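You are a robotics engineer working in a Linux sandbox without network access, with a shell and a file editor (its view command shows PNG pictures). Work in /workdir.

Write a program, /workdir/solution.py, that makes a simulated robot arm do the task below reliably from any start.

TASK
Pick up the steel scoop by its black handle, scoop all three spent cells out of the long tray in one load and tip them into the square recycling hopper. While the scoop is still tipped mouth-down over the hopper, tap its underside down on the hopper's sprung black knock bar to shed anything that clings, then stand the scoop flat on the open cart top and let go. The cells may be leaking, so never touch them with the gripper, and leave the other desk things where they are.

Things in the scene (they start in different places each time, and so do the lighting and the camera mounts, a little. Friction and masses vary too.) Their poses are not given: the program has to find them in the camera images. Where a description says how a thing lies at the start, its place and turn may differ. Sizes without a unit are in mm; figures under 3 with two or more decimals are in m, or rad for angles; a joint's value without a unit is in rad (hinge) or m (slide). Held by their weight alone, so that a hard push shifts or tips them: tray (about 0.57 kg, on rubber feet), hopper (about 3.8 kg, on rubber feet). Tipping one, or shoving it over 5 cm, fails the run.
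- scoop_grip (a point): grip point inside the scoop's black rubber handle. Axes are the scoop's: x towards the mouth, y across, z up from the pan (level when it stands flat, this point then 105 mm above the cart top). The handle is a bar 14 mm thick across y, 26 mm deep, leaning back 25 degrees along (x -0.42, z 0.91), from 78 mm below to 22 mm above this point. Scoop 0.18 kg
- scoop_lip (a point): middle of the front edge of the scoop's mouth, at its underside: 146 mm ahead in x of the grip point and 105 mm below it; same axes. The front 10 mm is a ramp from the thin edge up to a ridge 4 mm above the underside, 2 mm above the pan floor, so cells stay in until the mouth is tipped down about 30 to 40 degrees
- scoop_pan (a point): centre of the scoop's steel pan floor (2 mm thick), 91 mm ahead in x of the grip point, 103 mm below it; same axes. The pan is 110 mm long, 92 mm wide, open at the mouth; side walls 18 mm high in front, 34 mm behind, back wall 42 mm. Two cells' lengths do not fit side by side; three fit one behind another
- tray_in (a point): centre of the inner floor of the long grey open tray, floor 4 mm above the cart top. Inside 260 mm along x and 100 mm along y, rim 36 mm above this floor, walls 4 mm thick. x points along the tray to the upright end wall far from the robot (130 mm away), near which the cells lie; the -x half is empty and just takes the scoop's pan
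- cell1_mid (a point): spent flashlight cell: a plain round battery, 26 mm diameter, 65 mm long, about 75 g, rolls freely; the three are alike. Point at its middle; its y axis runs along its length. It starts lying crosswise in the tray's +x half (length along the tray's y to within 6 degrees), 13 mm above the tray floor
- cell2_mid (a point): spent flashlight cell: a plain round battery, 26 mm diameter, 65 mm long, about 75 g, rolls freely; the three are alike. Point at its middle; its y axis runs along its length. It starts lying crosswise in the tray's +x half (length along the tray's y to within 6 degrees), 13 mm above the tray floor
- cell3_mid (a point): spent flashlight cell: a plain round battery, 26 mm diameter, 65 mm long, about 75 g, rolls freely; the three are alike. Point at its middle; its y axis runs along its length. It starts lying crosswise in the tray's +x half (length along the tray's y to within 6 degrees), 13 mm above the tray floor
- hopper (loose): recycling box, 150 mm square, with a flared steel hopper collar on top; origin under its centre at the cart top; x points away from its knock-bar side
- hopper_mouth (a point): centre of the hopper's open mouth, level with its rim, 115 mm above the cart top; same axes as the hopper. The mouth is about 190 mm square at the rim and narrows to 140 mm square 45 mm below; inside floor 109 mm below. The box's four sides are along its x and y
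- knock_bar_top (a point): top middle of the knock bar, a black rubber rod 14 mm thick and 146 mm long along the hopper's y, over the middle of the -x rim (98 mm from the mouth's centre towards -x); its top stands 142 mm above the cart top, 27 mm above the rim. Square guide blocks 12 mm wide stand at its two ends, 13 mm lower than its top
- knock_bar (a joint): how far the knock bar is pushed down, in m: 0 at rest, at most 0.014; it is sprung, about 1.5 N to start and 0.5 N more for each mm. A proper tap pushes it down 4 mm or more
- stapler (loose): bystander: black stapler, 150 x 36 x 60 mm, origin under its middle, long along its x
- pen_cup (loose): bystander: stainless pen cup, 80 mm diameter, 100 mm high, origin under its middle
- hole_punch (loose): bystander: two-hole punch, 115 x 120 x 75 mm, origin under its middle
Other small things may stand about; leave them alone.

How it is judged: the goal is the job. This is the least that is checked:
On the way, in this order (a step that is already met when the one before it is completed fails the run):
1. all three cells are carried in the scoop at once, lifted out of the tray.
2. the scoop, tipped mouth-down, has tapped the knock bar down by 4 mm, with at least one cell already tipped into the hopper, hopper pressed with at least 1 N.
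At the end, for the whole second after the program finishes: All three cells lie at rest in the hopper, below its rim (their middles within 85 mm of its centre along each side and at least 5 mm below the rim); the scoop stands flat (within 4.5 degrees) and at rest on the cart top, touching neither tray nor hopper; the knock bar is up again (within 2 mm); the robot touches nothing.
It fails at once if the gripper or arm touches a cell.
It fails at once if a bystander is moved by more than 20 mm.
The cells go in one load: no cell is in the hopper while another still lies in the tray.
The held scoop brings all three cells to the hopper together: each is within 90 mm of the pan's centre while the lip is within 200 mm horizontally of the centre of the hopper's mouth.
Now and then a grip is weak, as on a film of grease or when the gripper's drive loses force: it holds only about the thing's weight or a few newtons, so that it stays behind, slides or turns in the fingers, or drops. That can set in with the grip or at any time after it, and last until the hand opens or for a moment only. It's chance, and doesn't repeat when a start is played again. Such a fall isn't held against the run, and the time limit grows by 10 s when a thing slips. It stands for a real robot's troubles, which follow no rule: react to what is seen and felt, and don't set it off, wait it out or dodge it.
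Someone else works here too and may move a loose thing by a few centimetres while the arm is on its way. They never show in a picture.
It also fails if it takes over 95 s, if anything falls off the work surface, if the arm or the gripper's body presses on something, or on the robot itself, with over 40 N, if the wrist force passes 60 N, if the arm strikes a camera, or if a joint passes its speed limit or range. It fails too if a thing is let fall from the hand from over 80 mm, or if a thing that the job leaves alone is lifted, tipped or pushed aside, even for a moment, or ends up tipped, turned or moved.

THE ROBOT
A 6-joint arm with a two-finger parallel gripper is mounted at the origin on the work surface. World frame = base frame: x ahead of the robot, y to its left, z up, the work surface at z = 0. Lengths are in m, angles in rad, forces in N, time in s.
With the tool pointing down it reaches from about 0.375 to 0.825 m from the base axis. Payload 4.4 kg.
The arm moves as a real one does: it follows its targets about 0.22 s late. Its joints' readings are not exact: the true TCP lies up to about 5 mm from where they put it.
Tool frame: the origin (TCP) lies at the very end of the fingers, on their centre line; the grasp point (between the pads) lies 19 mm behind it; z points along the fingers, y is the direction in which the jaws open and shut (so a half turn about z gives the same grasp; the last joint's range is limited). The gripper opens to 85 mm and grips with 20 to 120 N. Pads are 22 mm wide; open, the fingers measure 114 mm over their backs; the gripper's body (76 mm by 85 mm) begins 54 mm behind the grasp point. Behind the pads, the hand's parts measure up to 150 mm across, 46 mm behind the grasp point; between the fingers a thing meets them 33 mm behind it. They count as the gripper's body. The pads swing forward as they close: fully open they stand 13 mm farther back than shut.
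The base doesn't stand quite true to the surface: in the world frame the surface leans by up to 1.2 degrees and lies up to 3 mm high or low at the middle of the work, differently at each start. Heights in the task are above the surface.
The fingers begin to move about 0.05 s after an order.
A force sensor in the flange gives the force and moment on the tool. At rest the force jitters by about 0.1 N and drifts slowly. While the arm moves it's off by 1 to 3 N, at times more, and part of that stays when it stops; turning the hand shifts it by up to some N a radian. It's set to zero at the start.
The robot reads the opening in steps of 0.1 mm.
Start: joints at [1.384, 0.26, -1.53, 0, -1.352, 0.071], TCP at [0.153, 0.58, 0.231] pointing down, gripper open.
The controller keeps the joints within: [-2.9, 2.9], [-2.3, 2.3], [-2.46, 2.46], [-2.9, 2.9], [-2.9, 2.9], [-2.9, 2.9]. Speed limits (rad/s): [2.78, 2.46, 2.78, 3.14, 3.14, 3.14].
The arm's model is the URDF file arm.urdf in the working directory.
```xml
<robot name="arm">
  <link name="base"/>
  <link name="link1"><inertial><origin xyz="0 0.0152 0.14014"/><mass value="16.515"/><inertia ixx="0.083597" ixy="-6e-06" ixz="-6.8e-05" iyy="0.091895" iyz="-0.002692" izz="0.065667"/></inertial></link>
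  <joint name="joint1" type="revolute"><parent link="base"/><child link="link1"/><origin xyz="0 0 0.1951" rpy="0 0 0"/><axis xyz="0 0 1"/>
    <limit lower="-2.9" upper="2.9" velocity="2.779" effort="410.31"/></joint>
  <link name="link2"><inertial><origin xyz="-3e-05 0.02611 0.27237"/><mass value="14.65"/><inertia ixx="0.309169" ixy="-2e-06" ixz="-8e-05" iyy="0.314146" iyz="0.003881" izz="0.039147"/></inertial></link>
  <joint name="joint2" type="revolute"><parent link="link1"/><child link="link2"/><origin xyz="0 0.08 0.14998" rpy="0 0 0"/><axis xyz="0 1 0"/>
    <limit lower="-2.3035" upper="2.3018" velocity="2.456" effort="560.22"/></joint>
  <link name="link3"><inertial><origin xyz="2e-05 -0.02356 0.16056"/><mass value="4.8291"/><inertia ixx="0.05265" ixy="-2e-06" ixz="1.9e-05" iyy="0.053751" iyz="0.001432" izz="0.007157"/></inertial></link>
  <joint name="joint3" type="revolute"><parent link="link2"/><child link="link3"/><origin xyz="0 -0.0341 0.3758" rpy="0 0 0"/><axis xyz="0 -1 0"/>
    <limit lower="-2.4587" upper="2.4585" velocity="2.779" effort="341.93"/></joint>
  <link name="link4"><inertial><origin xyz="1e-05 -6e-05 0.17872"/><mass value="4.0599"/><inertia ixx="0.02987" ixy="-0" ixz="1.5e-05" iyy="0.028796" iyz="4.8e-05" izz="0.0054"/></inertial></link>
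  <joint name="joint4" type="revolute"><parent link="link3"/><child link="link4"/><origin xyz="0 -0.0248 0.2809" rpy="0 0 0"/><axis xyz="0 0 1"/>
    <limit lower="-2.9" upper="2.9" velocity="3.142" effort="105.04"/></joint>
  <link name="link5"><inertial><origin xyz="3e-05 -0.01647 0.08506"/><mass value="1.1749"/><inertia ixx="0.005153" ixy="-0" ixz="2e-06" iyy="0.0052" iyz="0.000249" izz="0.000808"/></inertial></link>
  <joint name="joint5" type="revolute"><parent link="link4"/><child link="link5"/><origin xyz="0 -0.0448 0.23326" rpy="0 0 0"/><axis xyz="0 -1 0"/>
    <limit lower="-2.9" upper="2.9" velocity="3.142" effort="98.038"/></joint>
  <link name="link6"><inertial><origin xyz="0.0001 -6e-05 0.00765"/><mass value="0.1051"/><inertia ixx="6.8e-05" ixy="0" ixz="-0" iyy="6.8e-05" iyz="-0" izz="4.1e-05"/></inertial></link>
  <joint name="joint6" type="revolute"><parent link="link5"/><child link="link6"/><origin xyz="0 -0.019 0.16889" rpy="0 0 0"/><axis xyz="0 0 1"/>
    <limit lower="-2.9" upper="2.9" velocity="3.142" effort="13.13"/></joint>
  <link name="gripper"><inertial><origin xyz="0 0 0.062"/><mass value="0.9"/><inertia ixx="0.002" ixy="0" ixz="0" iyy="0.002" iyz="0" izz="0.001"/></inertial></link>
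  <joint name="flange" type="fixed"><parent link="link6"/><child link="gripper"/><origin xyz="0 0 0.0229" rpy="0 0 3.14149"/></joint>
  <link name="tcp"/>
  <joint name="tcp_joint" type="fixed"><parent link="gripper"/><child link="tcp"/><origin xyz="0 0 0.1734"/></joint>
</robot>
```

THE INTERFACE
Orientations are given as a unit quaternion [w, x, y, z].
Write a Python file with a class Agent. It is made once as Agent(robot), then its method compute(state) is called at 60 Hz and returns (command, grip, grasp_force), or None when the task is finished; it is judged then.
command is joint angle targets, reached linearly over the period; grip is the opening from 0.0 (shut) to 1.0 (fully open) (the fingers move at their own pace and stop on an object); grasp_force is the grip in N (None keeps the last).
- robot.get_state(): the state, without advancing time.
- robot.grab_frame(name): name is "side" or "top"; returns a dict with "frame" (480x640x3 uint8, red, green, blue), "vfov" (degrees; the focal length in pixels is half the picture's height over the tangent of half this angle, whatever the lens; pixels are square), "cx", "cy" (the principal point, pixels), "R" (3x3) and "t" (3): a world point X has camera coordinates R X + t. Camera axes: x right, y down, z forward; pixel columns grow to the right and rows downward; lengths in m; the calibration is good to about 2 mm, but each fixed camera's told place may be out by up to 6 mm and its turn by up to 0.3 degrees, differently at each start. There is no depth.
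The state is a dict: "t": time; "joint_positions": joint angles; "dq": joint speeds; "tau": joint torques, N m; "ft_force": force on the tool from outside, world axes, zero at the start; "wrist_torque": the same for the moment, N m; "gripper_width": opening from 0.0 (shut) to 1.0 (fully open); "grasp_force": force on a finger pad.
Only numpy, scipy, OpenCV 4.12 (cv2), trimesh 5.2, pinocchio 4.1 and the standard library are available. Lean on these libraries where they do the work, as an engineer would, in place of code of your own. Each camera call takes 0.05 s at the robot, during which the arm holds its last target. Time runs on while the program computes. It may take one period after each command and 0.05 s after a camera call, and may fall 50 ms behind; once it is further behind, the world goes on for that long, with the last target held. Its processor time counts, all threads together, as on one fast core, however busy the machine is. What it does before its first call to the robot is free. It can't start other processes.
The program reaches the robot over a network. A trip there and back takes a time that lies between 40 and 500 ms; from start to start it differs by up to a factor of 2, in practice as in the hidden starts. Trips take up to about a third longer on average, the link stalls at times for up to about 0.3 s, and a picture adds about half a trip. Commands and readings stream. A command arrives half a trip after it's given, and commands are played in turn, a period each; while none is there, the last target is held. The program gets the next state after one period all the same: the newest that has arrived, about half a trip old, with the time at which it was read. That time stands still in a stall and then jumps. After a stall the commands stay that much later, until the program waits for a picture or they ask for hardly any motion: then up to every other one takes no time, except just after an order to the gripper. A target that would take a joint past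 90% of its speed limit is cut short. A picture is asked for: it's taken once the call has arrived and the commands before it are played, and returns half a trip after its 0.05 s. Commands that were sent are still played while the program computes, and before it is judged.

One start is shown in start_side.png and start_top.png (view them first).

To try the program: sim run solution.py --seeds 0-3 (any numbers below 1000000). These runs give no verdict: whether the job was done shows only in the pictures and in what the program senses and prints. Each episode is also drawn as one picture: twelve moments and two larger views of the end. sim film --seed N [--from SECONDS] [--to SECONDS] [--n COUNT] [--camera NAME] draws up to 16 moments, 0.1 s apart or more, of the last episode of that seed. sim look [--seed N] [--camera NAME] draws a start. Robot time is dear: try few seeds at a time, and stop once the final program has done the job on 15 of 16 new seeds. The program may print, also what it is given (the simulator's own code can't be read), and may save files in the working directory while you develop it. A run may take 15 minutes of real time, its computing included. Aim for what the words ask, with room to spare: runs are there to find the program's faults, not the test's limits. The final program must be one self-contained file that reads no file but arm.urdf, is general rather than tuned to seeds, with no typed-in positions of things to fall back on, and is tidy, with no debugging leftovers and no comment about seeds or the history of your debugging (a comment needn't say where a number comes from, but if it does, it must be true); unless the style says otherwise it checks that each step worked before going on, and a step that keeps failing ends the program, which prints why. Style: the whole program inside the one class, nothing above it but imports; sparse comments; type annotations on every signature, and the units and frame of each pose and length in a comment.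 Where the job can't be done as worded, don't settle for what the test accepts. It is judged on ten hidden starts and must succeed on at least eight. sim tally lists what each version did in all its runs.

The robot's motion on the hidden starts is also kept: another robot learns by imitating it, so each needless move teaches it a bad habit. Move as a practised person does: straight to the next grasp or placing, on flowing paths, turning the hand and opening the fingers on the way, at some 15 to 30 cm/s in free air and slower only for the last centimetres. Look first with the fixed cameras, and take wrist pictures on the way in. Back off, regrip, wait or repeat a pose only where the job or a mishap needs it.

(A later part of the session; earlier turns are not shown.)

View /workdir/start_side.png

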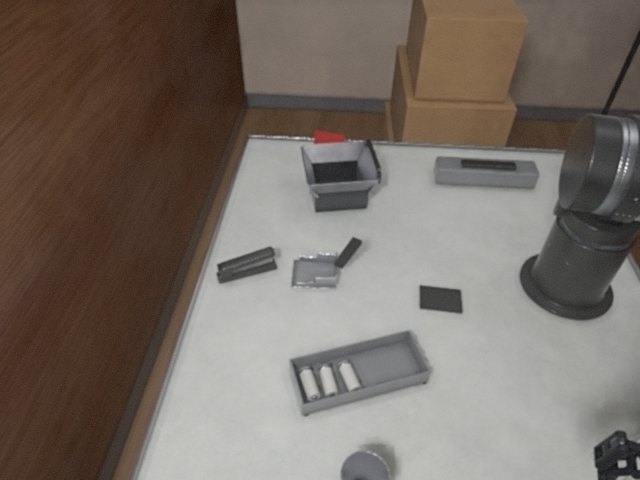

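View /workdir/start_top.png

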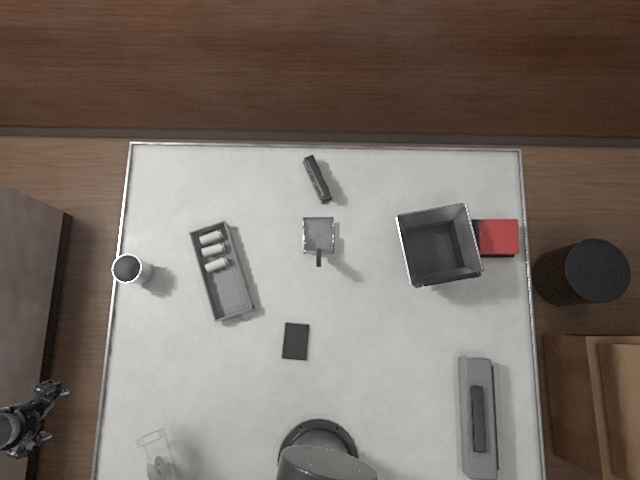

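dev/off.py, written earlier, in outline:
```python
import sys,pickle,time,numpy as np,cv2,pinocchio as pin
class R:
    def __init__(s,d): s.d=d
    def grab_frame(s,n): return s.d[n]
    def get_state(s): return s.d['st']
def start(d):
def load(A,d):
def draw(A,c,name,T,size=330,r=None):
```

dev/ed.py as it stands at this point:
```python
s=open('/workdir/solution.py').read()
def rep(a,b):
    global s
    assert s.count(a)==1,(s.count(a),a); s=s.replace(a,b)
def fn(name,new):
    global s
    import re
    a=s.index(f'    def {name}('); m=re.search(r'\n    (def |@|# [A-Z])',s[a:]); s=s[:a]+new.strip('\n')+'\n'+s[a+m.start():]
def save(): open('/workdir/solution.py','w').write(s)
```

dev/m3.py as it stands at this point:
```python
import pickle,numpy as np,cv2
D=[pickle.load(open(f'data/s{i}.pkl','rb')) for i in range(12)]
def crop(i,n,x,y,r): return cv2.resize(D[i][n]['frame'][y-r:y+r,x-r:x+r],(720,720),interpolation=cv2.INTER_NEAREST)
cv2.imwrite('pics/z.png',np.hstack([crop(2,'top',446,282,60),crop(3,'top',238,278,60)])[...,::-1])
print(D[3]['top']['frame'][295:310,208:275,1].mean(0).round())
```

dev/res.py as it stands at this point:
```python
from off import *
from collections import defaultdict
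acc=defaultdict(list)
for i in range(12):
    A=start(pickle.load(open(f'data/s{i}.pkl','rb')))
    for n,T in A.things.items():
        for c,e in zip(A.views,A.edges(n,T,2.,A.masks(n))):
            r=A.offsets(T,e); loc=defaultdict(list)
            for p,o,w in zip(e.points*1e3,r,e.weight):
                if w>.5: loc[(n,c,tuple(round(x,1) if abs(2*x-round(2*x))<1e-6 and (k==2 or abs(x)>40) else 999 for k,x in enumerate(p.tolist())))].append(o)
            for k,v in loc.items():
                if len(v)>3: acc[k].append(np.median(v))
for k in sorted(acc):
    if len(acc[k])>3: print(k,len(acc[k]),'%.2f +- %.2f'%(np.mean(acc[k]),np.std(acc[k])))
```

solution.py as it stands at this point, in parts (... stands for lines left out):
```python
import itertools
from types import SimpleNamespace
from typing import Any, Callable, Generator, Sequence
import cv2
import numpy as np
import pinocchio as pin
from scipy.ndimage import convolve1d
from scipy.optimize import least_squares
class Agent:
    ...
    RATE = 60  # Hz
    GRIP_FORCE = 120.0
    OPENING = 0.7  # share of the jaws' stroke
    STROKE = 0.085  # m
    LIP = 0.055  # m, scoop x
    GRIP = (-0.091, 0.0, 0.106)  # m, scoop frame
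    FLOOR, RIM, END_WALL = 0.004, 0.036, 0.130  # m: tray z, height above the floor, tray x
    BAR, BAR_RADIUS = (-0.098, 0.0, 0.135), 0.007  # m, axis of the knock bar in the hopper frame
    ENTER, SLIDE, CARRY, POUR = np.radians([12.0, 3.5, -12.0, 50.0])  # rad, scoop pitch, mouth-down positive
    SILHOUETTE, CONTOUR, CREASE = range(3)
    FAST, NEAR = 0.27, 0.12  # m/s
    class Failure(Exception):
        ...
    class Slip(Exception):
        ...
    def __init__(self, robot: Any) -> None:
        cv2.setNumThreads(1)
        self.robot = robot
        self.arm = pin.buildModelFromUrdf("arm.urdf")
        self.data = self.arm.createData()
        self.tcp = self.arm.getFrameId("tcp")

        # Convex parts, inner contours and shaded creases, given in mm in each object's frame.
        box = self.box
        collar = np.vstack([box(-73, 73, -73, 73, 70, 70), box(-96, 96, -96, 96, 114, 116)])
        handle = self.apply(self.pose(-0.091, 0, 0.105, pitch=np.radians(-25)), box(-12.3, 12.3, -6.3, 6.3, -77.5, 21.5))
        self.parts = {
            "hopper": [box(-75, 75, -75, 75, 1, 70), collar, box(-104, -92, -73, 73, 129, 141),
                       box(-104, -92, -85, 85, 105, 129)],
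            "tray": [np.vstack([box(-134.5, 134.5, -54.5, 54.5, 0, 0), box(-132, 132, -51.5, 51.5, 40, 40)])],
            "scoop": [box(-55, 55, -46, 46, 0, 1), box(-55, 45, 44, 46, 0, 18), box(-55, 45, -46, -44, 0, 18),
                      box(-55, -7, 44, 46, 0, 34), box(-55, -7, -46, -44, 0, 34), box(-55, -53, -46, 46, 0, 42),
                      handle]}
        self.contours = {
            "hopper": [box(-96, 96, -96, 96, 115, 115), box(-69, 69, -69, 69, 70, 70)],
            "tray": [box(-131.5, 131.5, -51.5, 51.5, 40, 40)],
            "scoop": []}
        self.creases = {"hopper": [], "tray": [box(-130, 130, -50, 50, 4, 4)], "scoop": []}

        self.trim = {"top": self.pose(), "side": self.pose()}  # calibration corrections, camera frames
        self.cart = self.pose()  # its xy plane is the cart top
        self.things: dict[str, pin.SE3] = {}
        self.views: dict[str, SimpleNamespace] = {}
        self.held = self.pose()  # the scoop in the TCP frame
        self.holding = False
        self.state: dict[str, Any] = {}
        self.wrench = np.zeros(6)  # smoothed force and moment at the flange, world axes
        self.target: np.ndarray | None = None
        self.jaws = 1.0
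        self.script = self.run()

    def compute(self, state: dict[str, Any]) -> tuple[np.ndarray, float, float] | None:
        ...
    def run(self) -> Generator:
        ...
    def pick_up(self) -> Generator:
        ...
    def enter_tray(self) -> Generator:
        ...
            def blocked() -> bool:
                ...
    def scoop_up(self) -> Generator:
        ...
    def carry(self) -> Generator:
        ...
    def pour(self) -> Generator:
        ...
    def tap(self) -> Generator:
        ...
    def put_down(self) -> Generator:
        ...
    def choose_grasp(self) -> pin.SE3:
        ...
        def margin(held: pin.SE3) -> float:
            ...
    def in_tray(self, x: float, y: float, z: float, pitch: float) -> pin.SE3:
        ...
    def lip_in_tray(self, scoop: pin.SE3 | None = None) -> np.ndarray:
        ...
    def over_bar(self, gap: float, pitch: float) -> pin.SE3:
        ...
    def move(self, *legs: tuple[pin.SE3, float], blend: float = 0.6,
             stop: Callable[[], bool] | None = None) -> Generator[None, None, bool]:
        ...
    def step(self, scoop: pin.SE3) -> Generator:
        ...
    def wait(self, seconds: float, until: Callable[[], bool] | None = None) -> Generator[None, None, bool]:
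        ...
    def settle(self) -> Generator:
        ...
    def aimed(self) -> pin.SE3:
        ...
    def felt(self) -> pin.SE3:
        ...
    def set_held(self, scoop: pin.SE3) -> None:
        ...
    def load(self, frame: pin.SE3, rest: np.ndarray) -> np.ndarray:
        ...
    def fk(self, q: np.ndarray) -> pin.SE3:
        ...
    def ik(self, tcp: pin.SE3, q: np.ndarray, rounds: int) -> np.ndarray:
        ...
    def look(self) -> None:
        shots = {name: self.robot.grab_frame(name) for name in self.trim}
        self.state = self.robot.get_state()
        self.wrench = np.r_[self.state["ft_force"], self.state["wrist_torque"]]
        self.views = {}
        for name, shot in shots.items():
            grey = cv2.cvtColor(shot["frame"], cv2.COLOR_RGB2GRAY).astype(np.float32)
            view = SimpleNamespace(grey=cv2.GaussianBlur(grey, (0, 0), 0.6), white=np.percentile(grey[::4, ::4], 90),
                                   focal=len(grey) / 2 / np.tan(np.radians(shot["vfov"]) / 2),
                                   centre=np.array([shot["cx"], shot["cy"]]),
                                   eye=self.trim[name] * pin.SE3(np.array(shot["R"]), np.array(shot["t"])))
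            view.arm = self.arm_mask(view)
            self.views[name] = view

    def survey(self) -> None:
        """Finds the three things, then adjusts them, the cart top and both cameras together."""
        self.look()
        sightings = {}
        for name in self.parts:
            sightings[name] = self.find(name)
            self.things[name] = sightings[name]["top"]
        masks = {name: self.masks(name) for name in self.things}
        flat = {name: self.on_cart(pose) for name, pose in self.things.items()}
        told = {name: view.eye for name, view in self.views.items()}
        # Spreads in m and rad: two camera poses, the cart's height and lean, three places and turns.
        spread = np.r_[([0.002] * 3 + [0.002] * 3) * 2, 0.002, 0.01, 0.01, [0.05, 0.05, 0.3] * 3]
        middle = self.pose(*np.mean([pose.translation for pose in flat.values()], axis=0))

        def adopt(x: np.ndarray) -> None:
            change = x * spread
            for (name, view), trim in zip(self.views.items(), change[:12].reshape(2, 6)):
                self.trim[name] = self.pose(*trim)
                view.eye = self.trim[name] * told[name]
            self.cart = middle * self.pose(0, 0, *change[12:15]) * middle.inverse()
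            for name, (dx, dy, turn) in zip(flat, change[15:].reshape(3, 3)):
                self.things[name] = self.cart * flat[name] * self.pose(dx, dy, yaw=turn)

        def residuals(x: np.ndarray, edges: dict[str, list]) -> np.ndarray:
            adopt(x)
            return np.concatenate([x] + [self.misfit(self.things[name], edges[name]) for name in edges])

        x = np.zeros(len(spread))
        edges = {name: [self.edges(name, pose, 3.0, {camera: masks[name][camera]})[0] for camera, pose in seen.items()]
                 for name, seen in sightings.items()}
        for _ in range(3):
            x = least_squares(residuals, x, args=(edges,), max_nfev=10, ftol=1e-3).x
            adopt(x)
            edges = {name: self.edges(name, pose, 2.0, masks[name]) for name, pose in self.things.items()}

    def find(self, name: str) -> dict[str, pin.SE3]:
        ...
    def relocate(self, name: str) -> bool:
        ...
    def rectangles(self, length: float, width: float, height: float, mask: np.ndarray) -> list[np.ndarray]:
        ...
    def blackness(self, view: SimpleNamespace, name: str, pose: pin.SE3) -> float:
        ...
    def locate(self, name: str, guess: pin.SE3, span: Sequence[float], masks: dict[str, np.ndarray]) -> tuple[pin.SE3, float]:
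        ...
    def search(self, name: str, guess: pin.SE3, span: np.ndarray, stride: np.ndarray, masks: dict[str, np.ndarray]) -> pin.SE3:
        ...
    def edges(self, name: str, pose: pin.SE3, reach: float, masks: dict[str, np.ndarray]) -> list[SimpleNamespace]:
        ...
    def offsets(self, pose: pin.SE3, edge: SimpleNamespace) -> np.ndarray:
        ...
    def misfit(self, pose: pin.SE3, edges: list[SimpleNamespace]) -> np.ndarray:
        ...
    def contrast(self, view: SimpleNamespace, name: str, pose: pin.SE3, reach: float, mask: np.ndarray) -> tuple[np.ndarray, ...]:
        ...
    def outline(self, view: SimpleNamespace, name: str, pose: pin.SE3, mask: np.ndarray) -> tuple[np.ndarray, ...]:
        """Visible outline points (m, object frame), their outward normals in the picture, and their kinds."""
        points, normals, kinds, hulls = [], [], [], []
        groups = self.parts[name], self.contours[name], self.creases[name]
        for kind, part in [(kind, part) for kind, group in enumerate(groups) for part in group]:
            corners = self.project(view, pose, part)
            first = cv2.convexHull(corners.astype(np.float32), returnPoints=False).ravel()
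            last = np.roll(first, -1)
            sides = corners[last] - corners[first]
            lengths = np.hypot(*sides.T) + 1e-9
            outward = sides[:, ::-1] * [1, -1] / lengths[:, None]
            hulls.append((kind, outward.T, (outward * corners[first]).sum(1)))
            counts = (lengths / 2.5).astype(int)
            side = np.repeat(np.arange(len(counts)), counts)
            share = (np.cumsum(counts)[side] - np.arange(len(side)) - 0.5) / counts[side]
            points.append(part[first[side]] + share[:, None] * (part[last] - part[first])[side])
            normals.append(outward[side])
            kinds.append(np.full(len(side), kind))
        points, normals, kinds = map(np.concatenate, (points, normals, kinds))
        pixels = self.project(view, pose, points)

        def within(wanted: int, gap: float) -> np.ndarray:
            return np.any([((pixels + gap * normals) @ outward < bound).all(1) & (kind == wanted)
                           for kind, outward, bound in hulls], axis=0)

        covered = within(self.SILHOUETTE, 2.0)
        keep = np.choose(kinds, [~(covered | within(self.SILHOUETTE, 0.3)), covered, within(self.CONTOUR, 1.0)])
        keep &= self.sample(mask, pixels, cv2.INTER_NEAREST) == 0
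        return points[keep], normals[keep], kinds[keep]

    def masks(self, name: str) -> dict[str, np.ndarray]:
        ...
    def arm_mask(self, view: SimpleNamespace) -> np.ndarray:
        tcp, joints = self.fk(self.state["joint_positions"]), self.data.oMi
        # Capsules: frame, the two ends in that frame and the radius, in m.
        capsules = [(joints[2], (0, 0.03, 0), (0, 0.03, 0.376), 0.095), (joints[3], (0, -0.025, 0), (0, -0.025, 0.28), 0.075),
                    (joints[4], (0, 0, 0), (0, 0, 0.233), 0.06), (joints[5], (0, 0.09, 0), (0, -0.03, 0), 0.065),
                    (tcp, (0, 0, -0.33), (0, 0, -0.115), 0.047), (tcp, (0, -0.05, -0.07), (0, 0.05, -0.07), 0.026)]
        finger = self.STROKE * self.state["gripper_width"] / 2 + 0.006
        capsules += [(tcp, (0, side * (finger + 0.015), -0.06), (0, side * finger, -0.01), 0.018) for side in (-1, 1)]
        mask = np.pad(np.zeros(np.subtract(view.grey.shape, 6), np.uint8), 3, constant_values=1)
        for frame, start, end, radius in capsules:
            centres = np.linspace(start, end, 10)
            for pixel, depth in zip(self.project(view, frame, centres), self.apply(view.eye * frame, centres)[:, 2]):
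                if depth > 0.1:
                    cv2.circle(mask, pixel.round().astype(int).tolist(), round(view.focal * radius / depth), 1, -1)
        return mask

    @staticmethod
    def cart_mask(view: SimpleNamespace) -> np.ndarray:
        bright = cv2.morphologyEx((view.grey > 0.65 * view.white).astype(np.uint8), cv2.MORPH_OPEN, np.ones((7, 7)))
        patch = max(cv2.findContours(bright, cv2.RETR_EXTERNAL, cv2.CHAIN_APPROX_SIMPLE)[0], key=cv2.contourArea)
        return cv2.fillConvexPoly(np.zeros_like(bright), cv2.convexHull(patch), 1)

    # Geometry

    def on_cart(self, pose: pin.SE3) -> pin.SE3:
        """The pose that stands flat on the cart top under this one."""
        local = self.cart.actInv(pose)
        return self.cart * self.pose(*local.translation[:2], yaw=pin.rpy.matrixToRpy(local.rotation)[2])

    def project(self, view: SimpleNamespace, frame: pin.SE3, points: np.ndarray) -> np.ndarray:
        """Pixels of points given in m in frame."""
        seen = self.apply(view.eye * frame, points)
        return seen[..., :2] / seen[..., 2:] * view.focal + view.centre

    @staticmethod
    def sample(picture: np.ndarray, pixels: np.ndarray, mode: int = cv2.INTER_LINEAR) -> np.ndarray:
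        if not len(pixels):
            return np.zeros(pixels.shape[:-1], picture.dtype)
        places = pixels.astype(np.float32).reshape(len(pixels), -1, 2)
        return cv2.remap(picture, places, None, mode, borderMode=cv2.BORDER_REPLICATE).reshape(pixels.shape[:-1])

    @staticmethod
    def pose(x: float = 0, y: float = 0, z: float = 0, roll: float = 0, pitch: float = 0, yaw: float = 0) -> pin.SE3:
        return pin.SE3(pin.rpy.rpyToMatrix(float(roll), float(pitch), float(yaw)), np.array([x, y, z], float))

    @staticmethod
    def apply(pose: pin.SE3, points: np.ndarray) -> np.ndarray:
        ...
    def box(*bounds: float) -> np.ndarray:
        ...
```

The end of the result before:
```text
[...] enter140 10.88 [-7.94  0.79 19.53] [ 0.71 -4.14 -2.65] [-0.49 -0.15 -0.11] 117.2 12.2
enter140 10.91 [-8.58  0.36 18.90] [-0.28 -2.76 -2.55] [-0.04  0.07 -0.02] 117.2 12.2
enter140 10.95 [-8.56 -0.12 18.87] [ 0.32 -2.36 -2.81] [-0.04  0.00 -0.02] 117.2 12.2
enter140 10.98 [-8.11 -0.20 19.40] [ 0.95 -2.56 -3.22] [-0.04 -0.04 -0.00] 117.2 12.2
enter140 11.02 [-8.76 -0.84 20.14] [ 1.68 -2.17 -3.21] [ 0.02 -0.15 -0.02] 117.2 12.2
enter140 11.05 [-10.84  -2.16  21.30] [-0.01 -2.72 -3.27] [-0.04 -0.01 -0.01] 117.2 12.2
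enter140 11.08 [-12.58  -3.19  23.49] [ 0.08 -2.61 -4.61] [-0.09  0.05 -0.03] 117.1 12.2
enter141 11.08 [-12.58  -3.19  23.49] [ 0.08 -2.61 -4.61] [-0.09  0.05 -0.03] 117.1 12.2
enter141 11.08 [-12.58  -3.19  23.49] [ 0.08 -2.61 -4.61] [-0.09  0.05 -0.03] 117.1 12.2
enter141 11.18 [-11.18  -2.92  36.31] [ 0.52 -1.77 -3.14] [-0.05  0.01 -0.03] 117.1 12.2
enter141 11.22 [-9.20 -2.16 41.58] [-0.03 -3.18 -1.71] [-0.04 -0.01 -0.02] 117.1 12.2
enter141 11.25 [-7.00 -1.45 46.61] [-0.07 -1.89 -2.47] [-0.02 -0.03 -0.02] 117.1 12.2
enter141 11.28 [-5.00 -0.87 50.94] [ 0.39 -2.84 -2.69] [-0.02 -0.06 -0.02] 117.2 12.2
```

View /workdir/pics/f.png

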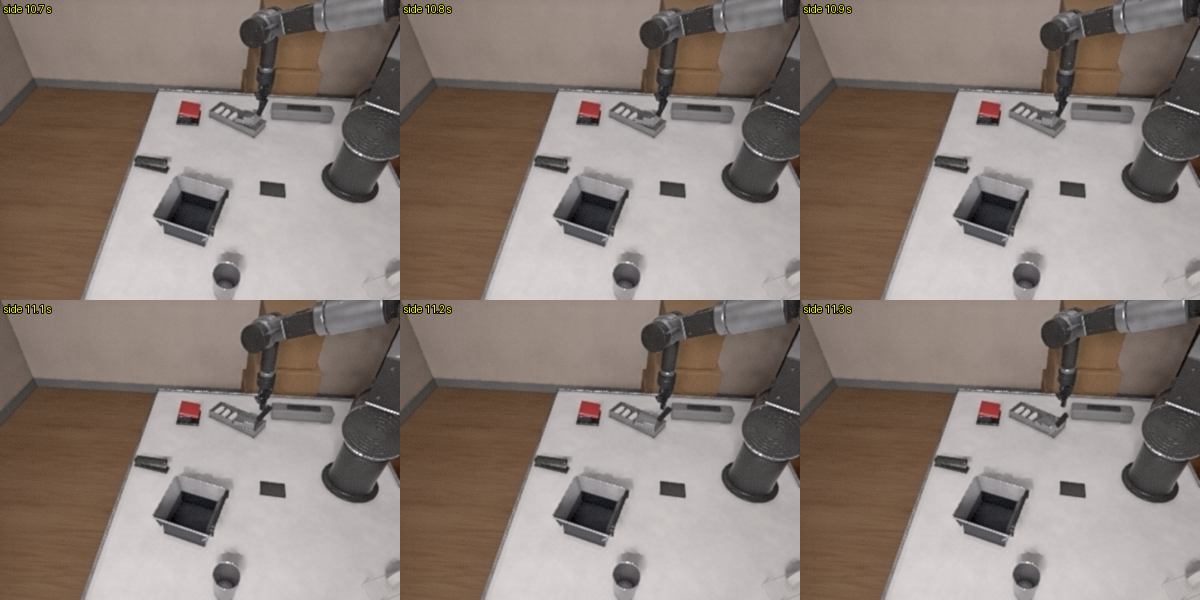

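```bash
cd /workdir; cat > dev/hand.py <<'E'
from off import *
rows=[]
for sd in range(4):
    pics=pickle.load(open(f'data/run{sd}.pkl','rb'))[1]; A=start(pics[0]); ims=[]
    def crop(c,T,p,r,lines):
        v=A.views[c]; m=A.project(v,T,np.array(p)); k=240/r; M=np.array([[k,0,240-k*m[0]],[0,k,240-k*m[1]]])
        im=cv2.warpAffine((255*(A.robot.d[c]['frame'][...,::-1]/255)**.7).astype(np.uint8),M,(480,480),flags=cv2.INTER_CUBIC)
        for q in A.project(v,T,np.vstack(lines)): cv2.circle(im,(M@[*q,1]).round().astype(int).tolist(),1,(0,0,255),-1)
        return im
    a=np.linspace(0,6.283,40); ring=lambda r,z:np.c_[r*np.cos(a),r*np.sin(a),0*a+z]
    for c in A.views: ims.append(crop(c,A.pose(),[0.02,0,0.02],65,[ring(.11,0)]))
    for k in (1,2):
        load(A,pics[k]); w=A.state['gripper_width']*42.5
        ims.append(crop('side',A.fk(A.state['joint_positions']),[0,0,-.09],62,[ring(.0375,-.173),ring(.0375,-.14),A.box(-11,11,-w-7,w+7,-37,0)]))
    rows.append(np.hstack(ims))
cv2.imwrite('pics/z.png',np.vstack(rows))
E
python3 dev/hand.py
```

View /workdir/pics/z.png

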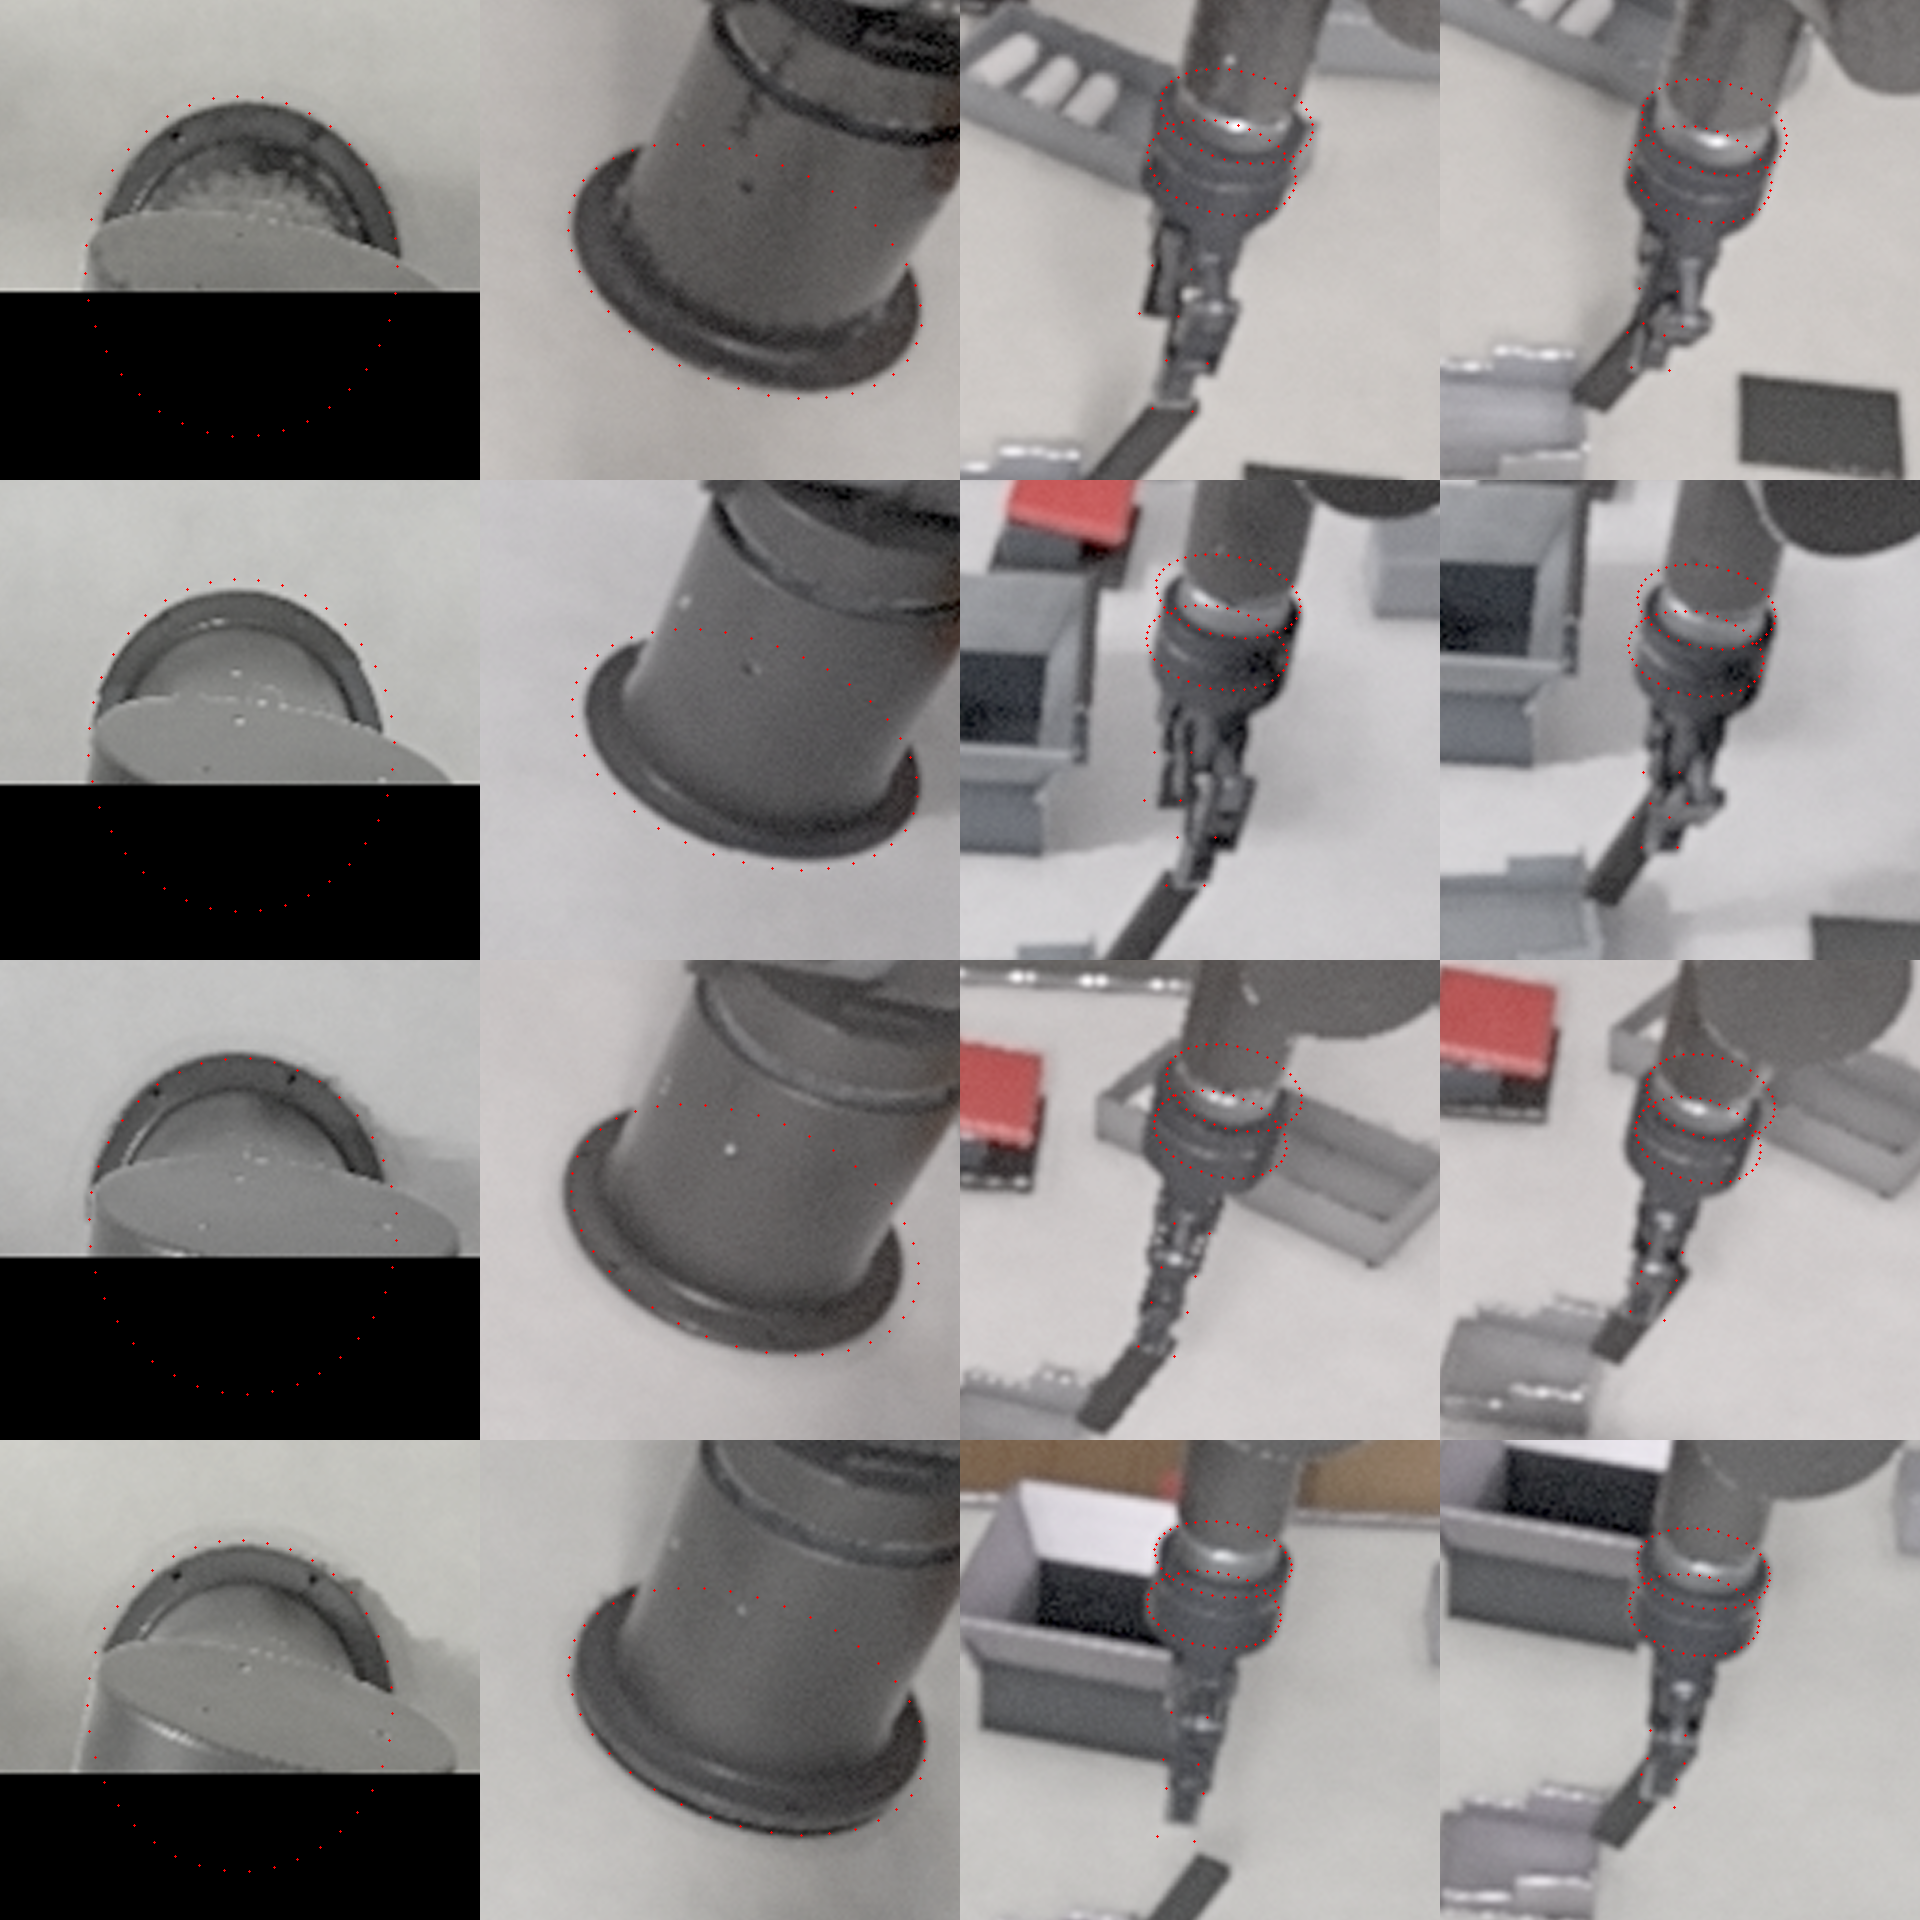

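```bash
cd /workdir; cat > dev/sysid.py <<'E'
from off import *
from scipy.optimize import least_squares
from scipy.signal import lfilter,cont2discrete
for sd in (0,1,3):
    L,pics,_=pickle.load(open(f'data/run{sd}.pkl','rb'))
    t=np.array([l['t'] for l in L]); Q=np.array([l['joint_positions'] for l in L]); C=np.array([l['q'] for l in L]); tag=np.array([l['tag'][:4] for l in L])
    for g,N in (('pour',150),('ente',140),('carr',120)):
        i=np.flatnonzero(tag==g)[0]; m=slice(i,i+N); tt=t[m]-t[i]; n=np.arange(N)/60; out=[]
        for j in range(6):
            c=C[m,j]-C[i,j]
            def r(x):
                b,a,_=cont2discrete(([1],[x[2],x[1],1]),1/60,'bilinear'); return np.interp(tt-x[0],n,lfilter(b[0],a,c))+x[3]-(Q[m,j]-C[i,j])
            s=least_squares(r,[.12,.15,.005,0],bounds=([0,.01,1e-4,-1],[1,1,1,1]),loss='soft_l1',f_scale=.001); x=s.x
            out.append([x[0]+x[1],x[0],1e3*(x[1]**2-2*x[2]),1e3*s.fun.std(),np.ptp(c)])
        o=np.array(out).T; print(sd,g,'lag',o[0],'dead',o[1].round(2),'var',o[2].round(0),'rms',o[3].round(1),o[4].round(1))
E
python3 dev/sysid.py
cd dev; python3 - <<'E'
from ed import *
rep("        box = self.box\n","        box, drum = self.box, self.drum\n")
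rep("""                      handle]}
""","""                      handle],
            "base": [drum(108, -1, 15), drum(82, 15, 300)],
            "hand": [drum(30, -300, -173), drum(37.5, -173, -130), box(-15, 15, -50, 50, -130, -40)]}
""")
rep("""51.5, 40, 40)],
            "scoop": []}""","51.5, 40, 40)]}")
rep('''{"hopper": [], "tray": [box(-130, 130, -50, 50, 4, 4)], "scoop": []}''','''{"tray": [box(-130, 130, -50, 50, 4, 4)]}
        self.trusted = {"base": (0.0, 0.12), "hand": (-0.25, -0.1299)}  # m: the z range in which these two are true to shape''')
rep("self.contours[name], self.creases[name]","self.contours.get(name, []), self.creases.get(name, [])")
rep("        keep &= self.sample(mask, pixels, cv2.INTER_NEAREST) == 0\n","""        low, high = self.trusted.get(name, (-np.inf, np.inf))
        keep &= (self.sample(mask, pixels, cv2.INTER_NEAREST) == 0) & (low < points[:, 2]) & (points[:, 2] < high)
""")
rep("        for name in self.parts:\n            sightings",'        for name in ("hopper", "tray", "scoop"):\n            sightings')
rep("""        flat = {name""","""        masks["base"] = {camera: view.border for camera, view in self.views.items()}
        sightings["base"] = {camera: self.locate("base", self.pose(), [0.016, 0.016, 0, 0, 0, 0], {camera: mask})[0]
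                             for camera, mask in masks["base"].items()}
        flat = {name""")
rep("self.misfit(self.things[name], edges[name])","self.misfit(self.things.get(name, self.pose()), edges[name])")
rep("edges = {name: self.edges(name, pose, 2.0, masks[name]) for name, pose in self.things.items()}","edges = {name: self.edges(name, self.things.get(name, self.pose()), 2.0, masks[name]) for name in masks}")
rep("([0.002] * 3 + [0.002] * 3) * 2","([0.0025] * 3 + [0.0025] * 3) * 2")
rep("""            view.arm = self""","""            view.border = np.pad(np.zeros(np.subtract(grey.shape, 6), np.uint8), 3, constant_values=1)
            view.arm = self""")
rep("        mask = np.pad(np.zeros(np.subtract(view.grey.shape, 6), np.uint8), 3, constant_values=1)\n","        mask = view.border.copy()\n")
rep("(0, 0.09, 0), (0, -0.03, 0), 0.065)","(0, 0.1, 0), (0, 0.01, 0), 0.056)")
rep("(0, 0, 0.233), 0.06)","(0, 0, 0.22), 0.055)")
rep("(0, 0, -0.115), 0.047)","(0, 0, -0.115), 0.044)")
import ed
ed.s+='''
    @staticmethod
    def drum(radius: float, low: float, high: float) -> np.ndarray:
        """Corners in m of the cylinder about z with this radius and these z bounds in mm."""
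        turns = np.linspace(0, 2 * np.pi, round(radius / 2), endpoint=False)
        return np.array([(radius * np.cos(turn), radius * np.sin(turn), z) for turn in turns for z in (low, high)]) / 1000
'''
save()
E
cd ..; cat > dev/base.py <<'E'
from off import *
acc={}; ims=[]
for i in range(12):
    A=start(pickle.load(open(f'data/s{i}.pkl','rb')))
    print(i,vec(A.trim['top']),vec(A.trim['side']),vec(A.cart*A.pose(.53))[2:5])
    for c,e in zip(A.views,A.edges('base',A.pose(),3.,{c:v.border for c,v in A.views.items()})):
        r=A.offsets(A.pose(),e); rad=np.hypot(*e.points.T[:2])>.1; sec=np.round(np.arctan2(e.points[:,1],e.points[:,0])/np.pi*4)
        for k in set(zip(rad.tolist(),sec.tolist())):
            m=(rad==k[0])&(sec==k[1])&(e.weight>.5)
            if m.sum()>1: acc.setdefault((c,*k),[]).append(np.median(r[m]))
for k in sorted(acc): print(k,len(acc[k]),'%.2f +- %.2f'%(np.mean(acc[k]),np.std(acc[k])))
for sd in range(4):
    pics=pickle.load(open(f'data/run{sd}.pkl','rb'))[1]; A=start(pics[0])
    for d in pics[1:]:
        load(A,d); T=A.fk(A.state['joint_positions']); mk={'side':A.views['side'].border}; S,sc=A.locate('hand',T,[.012,0,0,0,0,0],mk); e=A.edges('hand',S,2,mk)[0]; r=A.offsets(S,e); z=e.points[:,2]
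        print(sd,d['tag'],vec(T.actInv(S))[0],round(sc,2),[np.median(r[m&(e.weight>.5)]).round(2) for m in (z<-.174,(z>-.173)&(z<-.1301),z>-.1301)])
E
python3 dev/base.py 2>&1 | grep -v -i warn
```

```text
0 pour lag [0.645 0.637 0.641 0.648 0.645 0.639] dead [0.52 0.51 0.52 0.49 0.5  0.49] var [15.  2. 12. 23. 21. 21.] rms [1.1 3.1 2.4 1.4 1.3 1.2] [0.4 1.3 1.5 0.6 1.2 0.4]
0 ente lag [0.654 0.668 0.614 1.048 0.643 0.65 ] dead [0.56 0.66 0.37 0.45 0.51 0.52] var [  8.  -5. -42. 359.  17.  17.] rms [0.9 2.7 2.3 1.1 1.1 0.5] [0.8 0.2 0.2 0.  0.4 0.2]
0 carr lag [0.552 0.582 0.577 1.01  0.56  0.795] dead [0.54 0.49 0.46 1.   0.36 0.32] var [  -0.    7.   14. -288.   18.  229.] rms [2.1 4.  5.9 0.8 2.1 1.5] [0.4 0.8 0.4 0.1 0.4 0.2]
1 pour lag [0.614 0.588 0.59  0.62  0.595 0.6  ] dead [0.48 0.46 0.46 0.46 0.45 0.46] var [18.  1. 10. 25. 18. 20.] rms [1.6 2.  1.1 1.3 1.5 0.9] [0.2 1.4 1.4 0.2 1.1 0.2]
1 ente lag [0.602 0.631 0.62  0.639 0.608 0.601] dead [0.49 0.62 0.52 0.49 0.48 0.46] var [11. -1.  9. 20. 17. 17.] rms [0.3 2.1 1.9 0.6 1.7 0.3] [0.5 0.1 0.2 0.1 0.4 0.3]
1 carr lag [0.331 0.339 0.336 0.346 0.328 0.322] dead [0.21 0.29 0.23 0.18 0.18 0.15] var [13.  2. 11. 26. 19. 19.] rms [2.6 2.2 4.2 1.8 2.1 1.2] [0.3 0.7 0.4 0.2 0.3 0.3]
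3 pour lag [0.568 0.555 0.557 0.571 0.562 0.561] dead [0.45 0.44 0.43 0.43 0.42 0.42] var [13.  1. 10. 20. 18. 19.] rms [1.3 1.8 1.1 1.2 1.5 0.8] [0.3 1.3 1.3 0.3 1.1 0.3]
3 ente lag [0.615 0.489 0.622 0.704 0.61  0.617] dead [0.48 0.18 0.53 0.54 0.37 0.48] var [  11. -122.    8.    6.   26.   18.] rms [0.1 3.  1.  1.2 1.4 0.3] [0.6 0.1 0.2 0.1 0.4 0.4]
3 carr lag [0.305 0.315 0.312 0.312 0.303 0.294] dead [0.18 0.28 0.2  0.16 0.16 0.12] var [13.  1. 11. 23. 19. 19.] rms [2.6 1.7 3.6 1.8 2.1 1.2] [0.3 0.8 0.4 0.2 0.4 0.4]
0 [-2.  -2.5  2.3  0.2 -0.1  0.1] [ 2.2  0.7  6.7 -0.   0.  -0.1] [-4.6  0.6  0.5]
1 [-1.9  1.   2.2 -0.1 -0.2  0.1] [ 0.4 -1.3  2.4  0.1 -0.  -0. ] [-2.2  0.5  0.4]
2 [ 0.6 -0.8  1.4  0.   0.1 -0. ] [-1.1  1.   2.  -0.1 -0.1  0. ] [-1.   0.5  0.4]
3 [ 2.  -0.5  3.4  0.1  0.  -0.1] [-0.5  1.7  0.8 -0.  -0.1  0.1] [-1.9  0.3 -0.5]
4 [ 0.1  0.2  3.7 -0.   0.  -0. ] [-1.1 -0.9  2.1  0.  -0.1 -0. ] [-1.3  0.5  0.8]
5 [-0.4  1.1 -1.4 -0.  -0.1  0.1] [-0.1  1.7  4.4 -0.1 -0.1 -0.1] [-2.   0.7  0.3]
6 [-0.3  1.9  2.3 -0.1 -0.  -0.1] [-0.   0.1  2.8  0.   0.1  0. ] [-2.8  0.1  0.7]
7 [ 0.9 -0.2  1.9  0.1 -0.   0. ] [-1.8  0.8  0.1 -0.  -0.2  0. ] [-1.6  1.1 -0.5]
8 [-0.2 -1.2  3.9  0.1 -0.  -0.1] [-0.2 -2.4  1.2  0.1 -0.  -0. ] [-0.9  0.5  0.6]
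9 [-0.3 -2.   2.4  0.1 -0.1  0.2] [-0.4  4.   0.1 -0.2 -0.1 -0.1] [-1.7  0.   0.8]
10 [-0.2 -0.7  4.   0.1  0.   0. ] [-0.   0.2 -0.1 -0.1 -0.  -0. ] [-1.9  0.5  1.1]
11 [-0.   2.2  4.9 -0.1 -0.  -0.1] [-2.9 -0.9  1.7  0.1 -0.2  0.1] [-2.8 -0.3 -0.4]
('side', False, -1.0) 12 2.03 +- 1.15
('side', False, 3.0) 12 0.48 +- 1.01
('side', True, -1.0) 12 2.13 +- 0.68
('side', True, 3.0) 11 0.57 +- 0.83
('side', True, 4.0) 10 1.15 +- 0.74
('top', True, -2.0) 12 0.69 +- 1.06
('top', True, 2.0) 12 0.43 +- 0.75
0 pick_up 0.8 0.78 [np.float64(0.35), np.float64(0.56), np.float64(-0.14)]
0 pick_up 0.3 0.57 [np.float64(0.39), np.float64(0.7), np.float64(0.29)]
0 enter_tray 0.2 0.75 [np.float64(0.15), np.float64(0.67), np.float64(-0.08)]
0 carry 1.6 0.64 [np.float64(0.03), np.float64(0.42), np.float64(-0.08)]
0 put_down 0.7 0.74 [np.float64(0.33), np.float64(0.71), np.float64(-0.06)]
1 pick_up -2.7 0.55 [np.float64(0.38), np.float64(1.2), np.float64(0.03)]
1 pick_up -3.0 0.49 [np.float64(0.22), np.float64(1.26), np.float64(0.71)]
1 enter_tray 0.2 0.56 [np.float64(0.49), np.float64(1.21), np.float64(0.51)]
1 carry -3.2 0.56 [np.float64(0.34), np.float64(1.09), np.float64(-1.12)]
1 put_down -1.7 0.55 [np.float64(0.48), np.float64(1.15), np.float64(-0.41)]
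2 pick_up 2.3 0.66 [np.float64(0.09), np.float64(0.44), np.float64(-0.92)]
2 pick_up 2.4 0.58 [np.float64(0.12), np.float64(0.67), np.float64(-0.22)]
2 enter_tray 3.9 0.69 [np.float64(0.34), np.float64(0.46), np.float64(-0.38)]
3 pick_up -1.7 0.53 [np.float64(0.81), np.float64(0.77), np.float64(1.24)]
3 pick_up -1.7 0.38 [np.float64(0.78), np.float64(1.01), np.float64(1.67)]
3 enter_tray -0.6 0.66 [np.float64(0.23), np.float64(0.91), np.float64(1.52)]
3 carry -1.5 0.67 [np.float64(0.35), np.float64(0.75), np.float64(1.98)]
3 put_down -1.6 0.55 [np.float64(0.78), np.float64(1.21), np.float64(1.21)]
```

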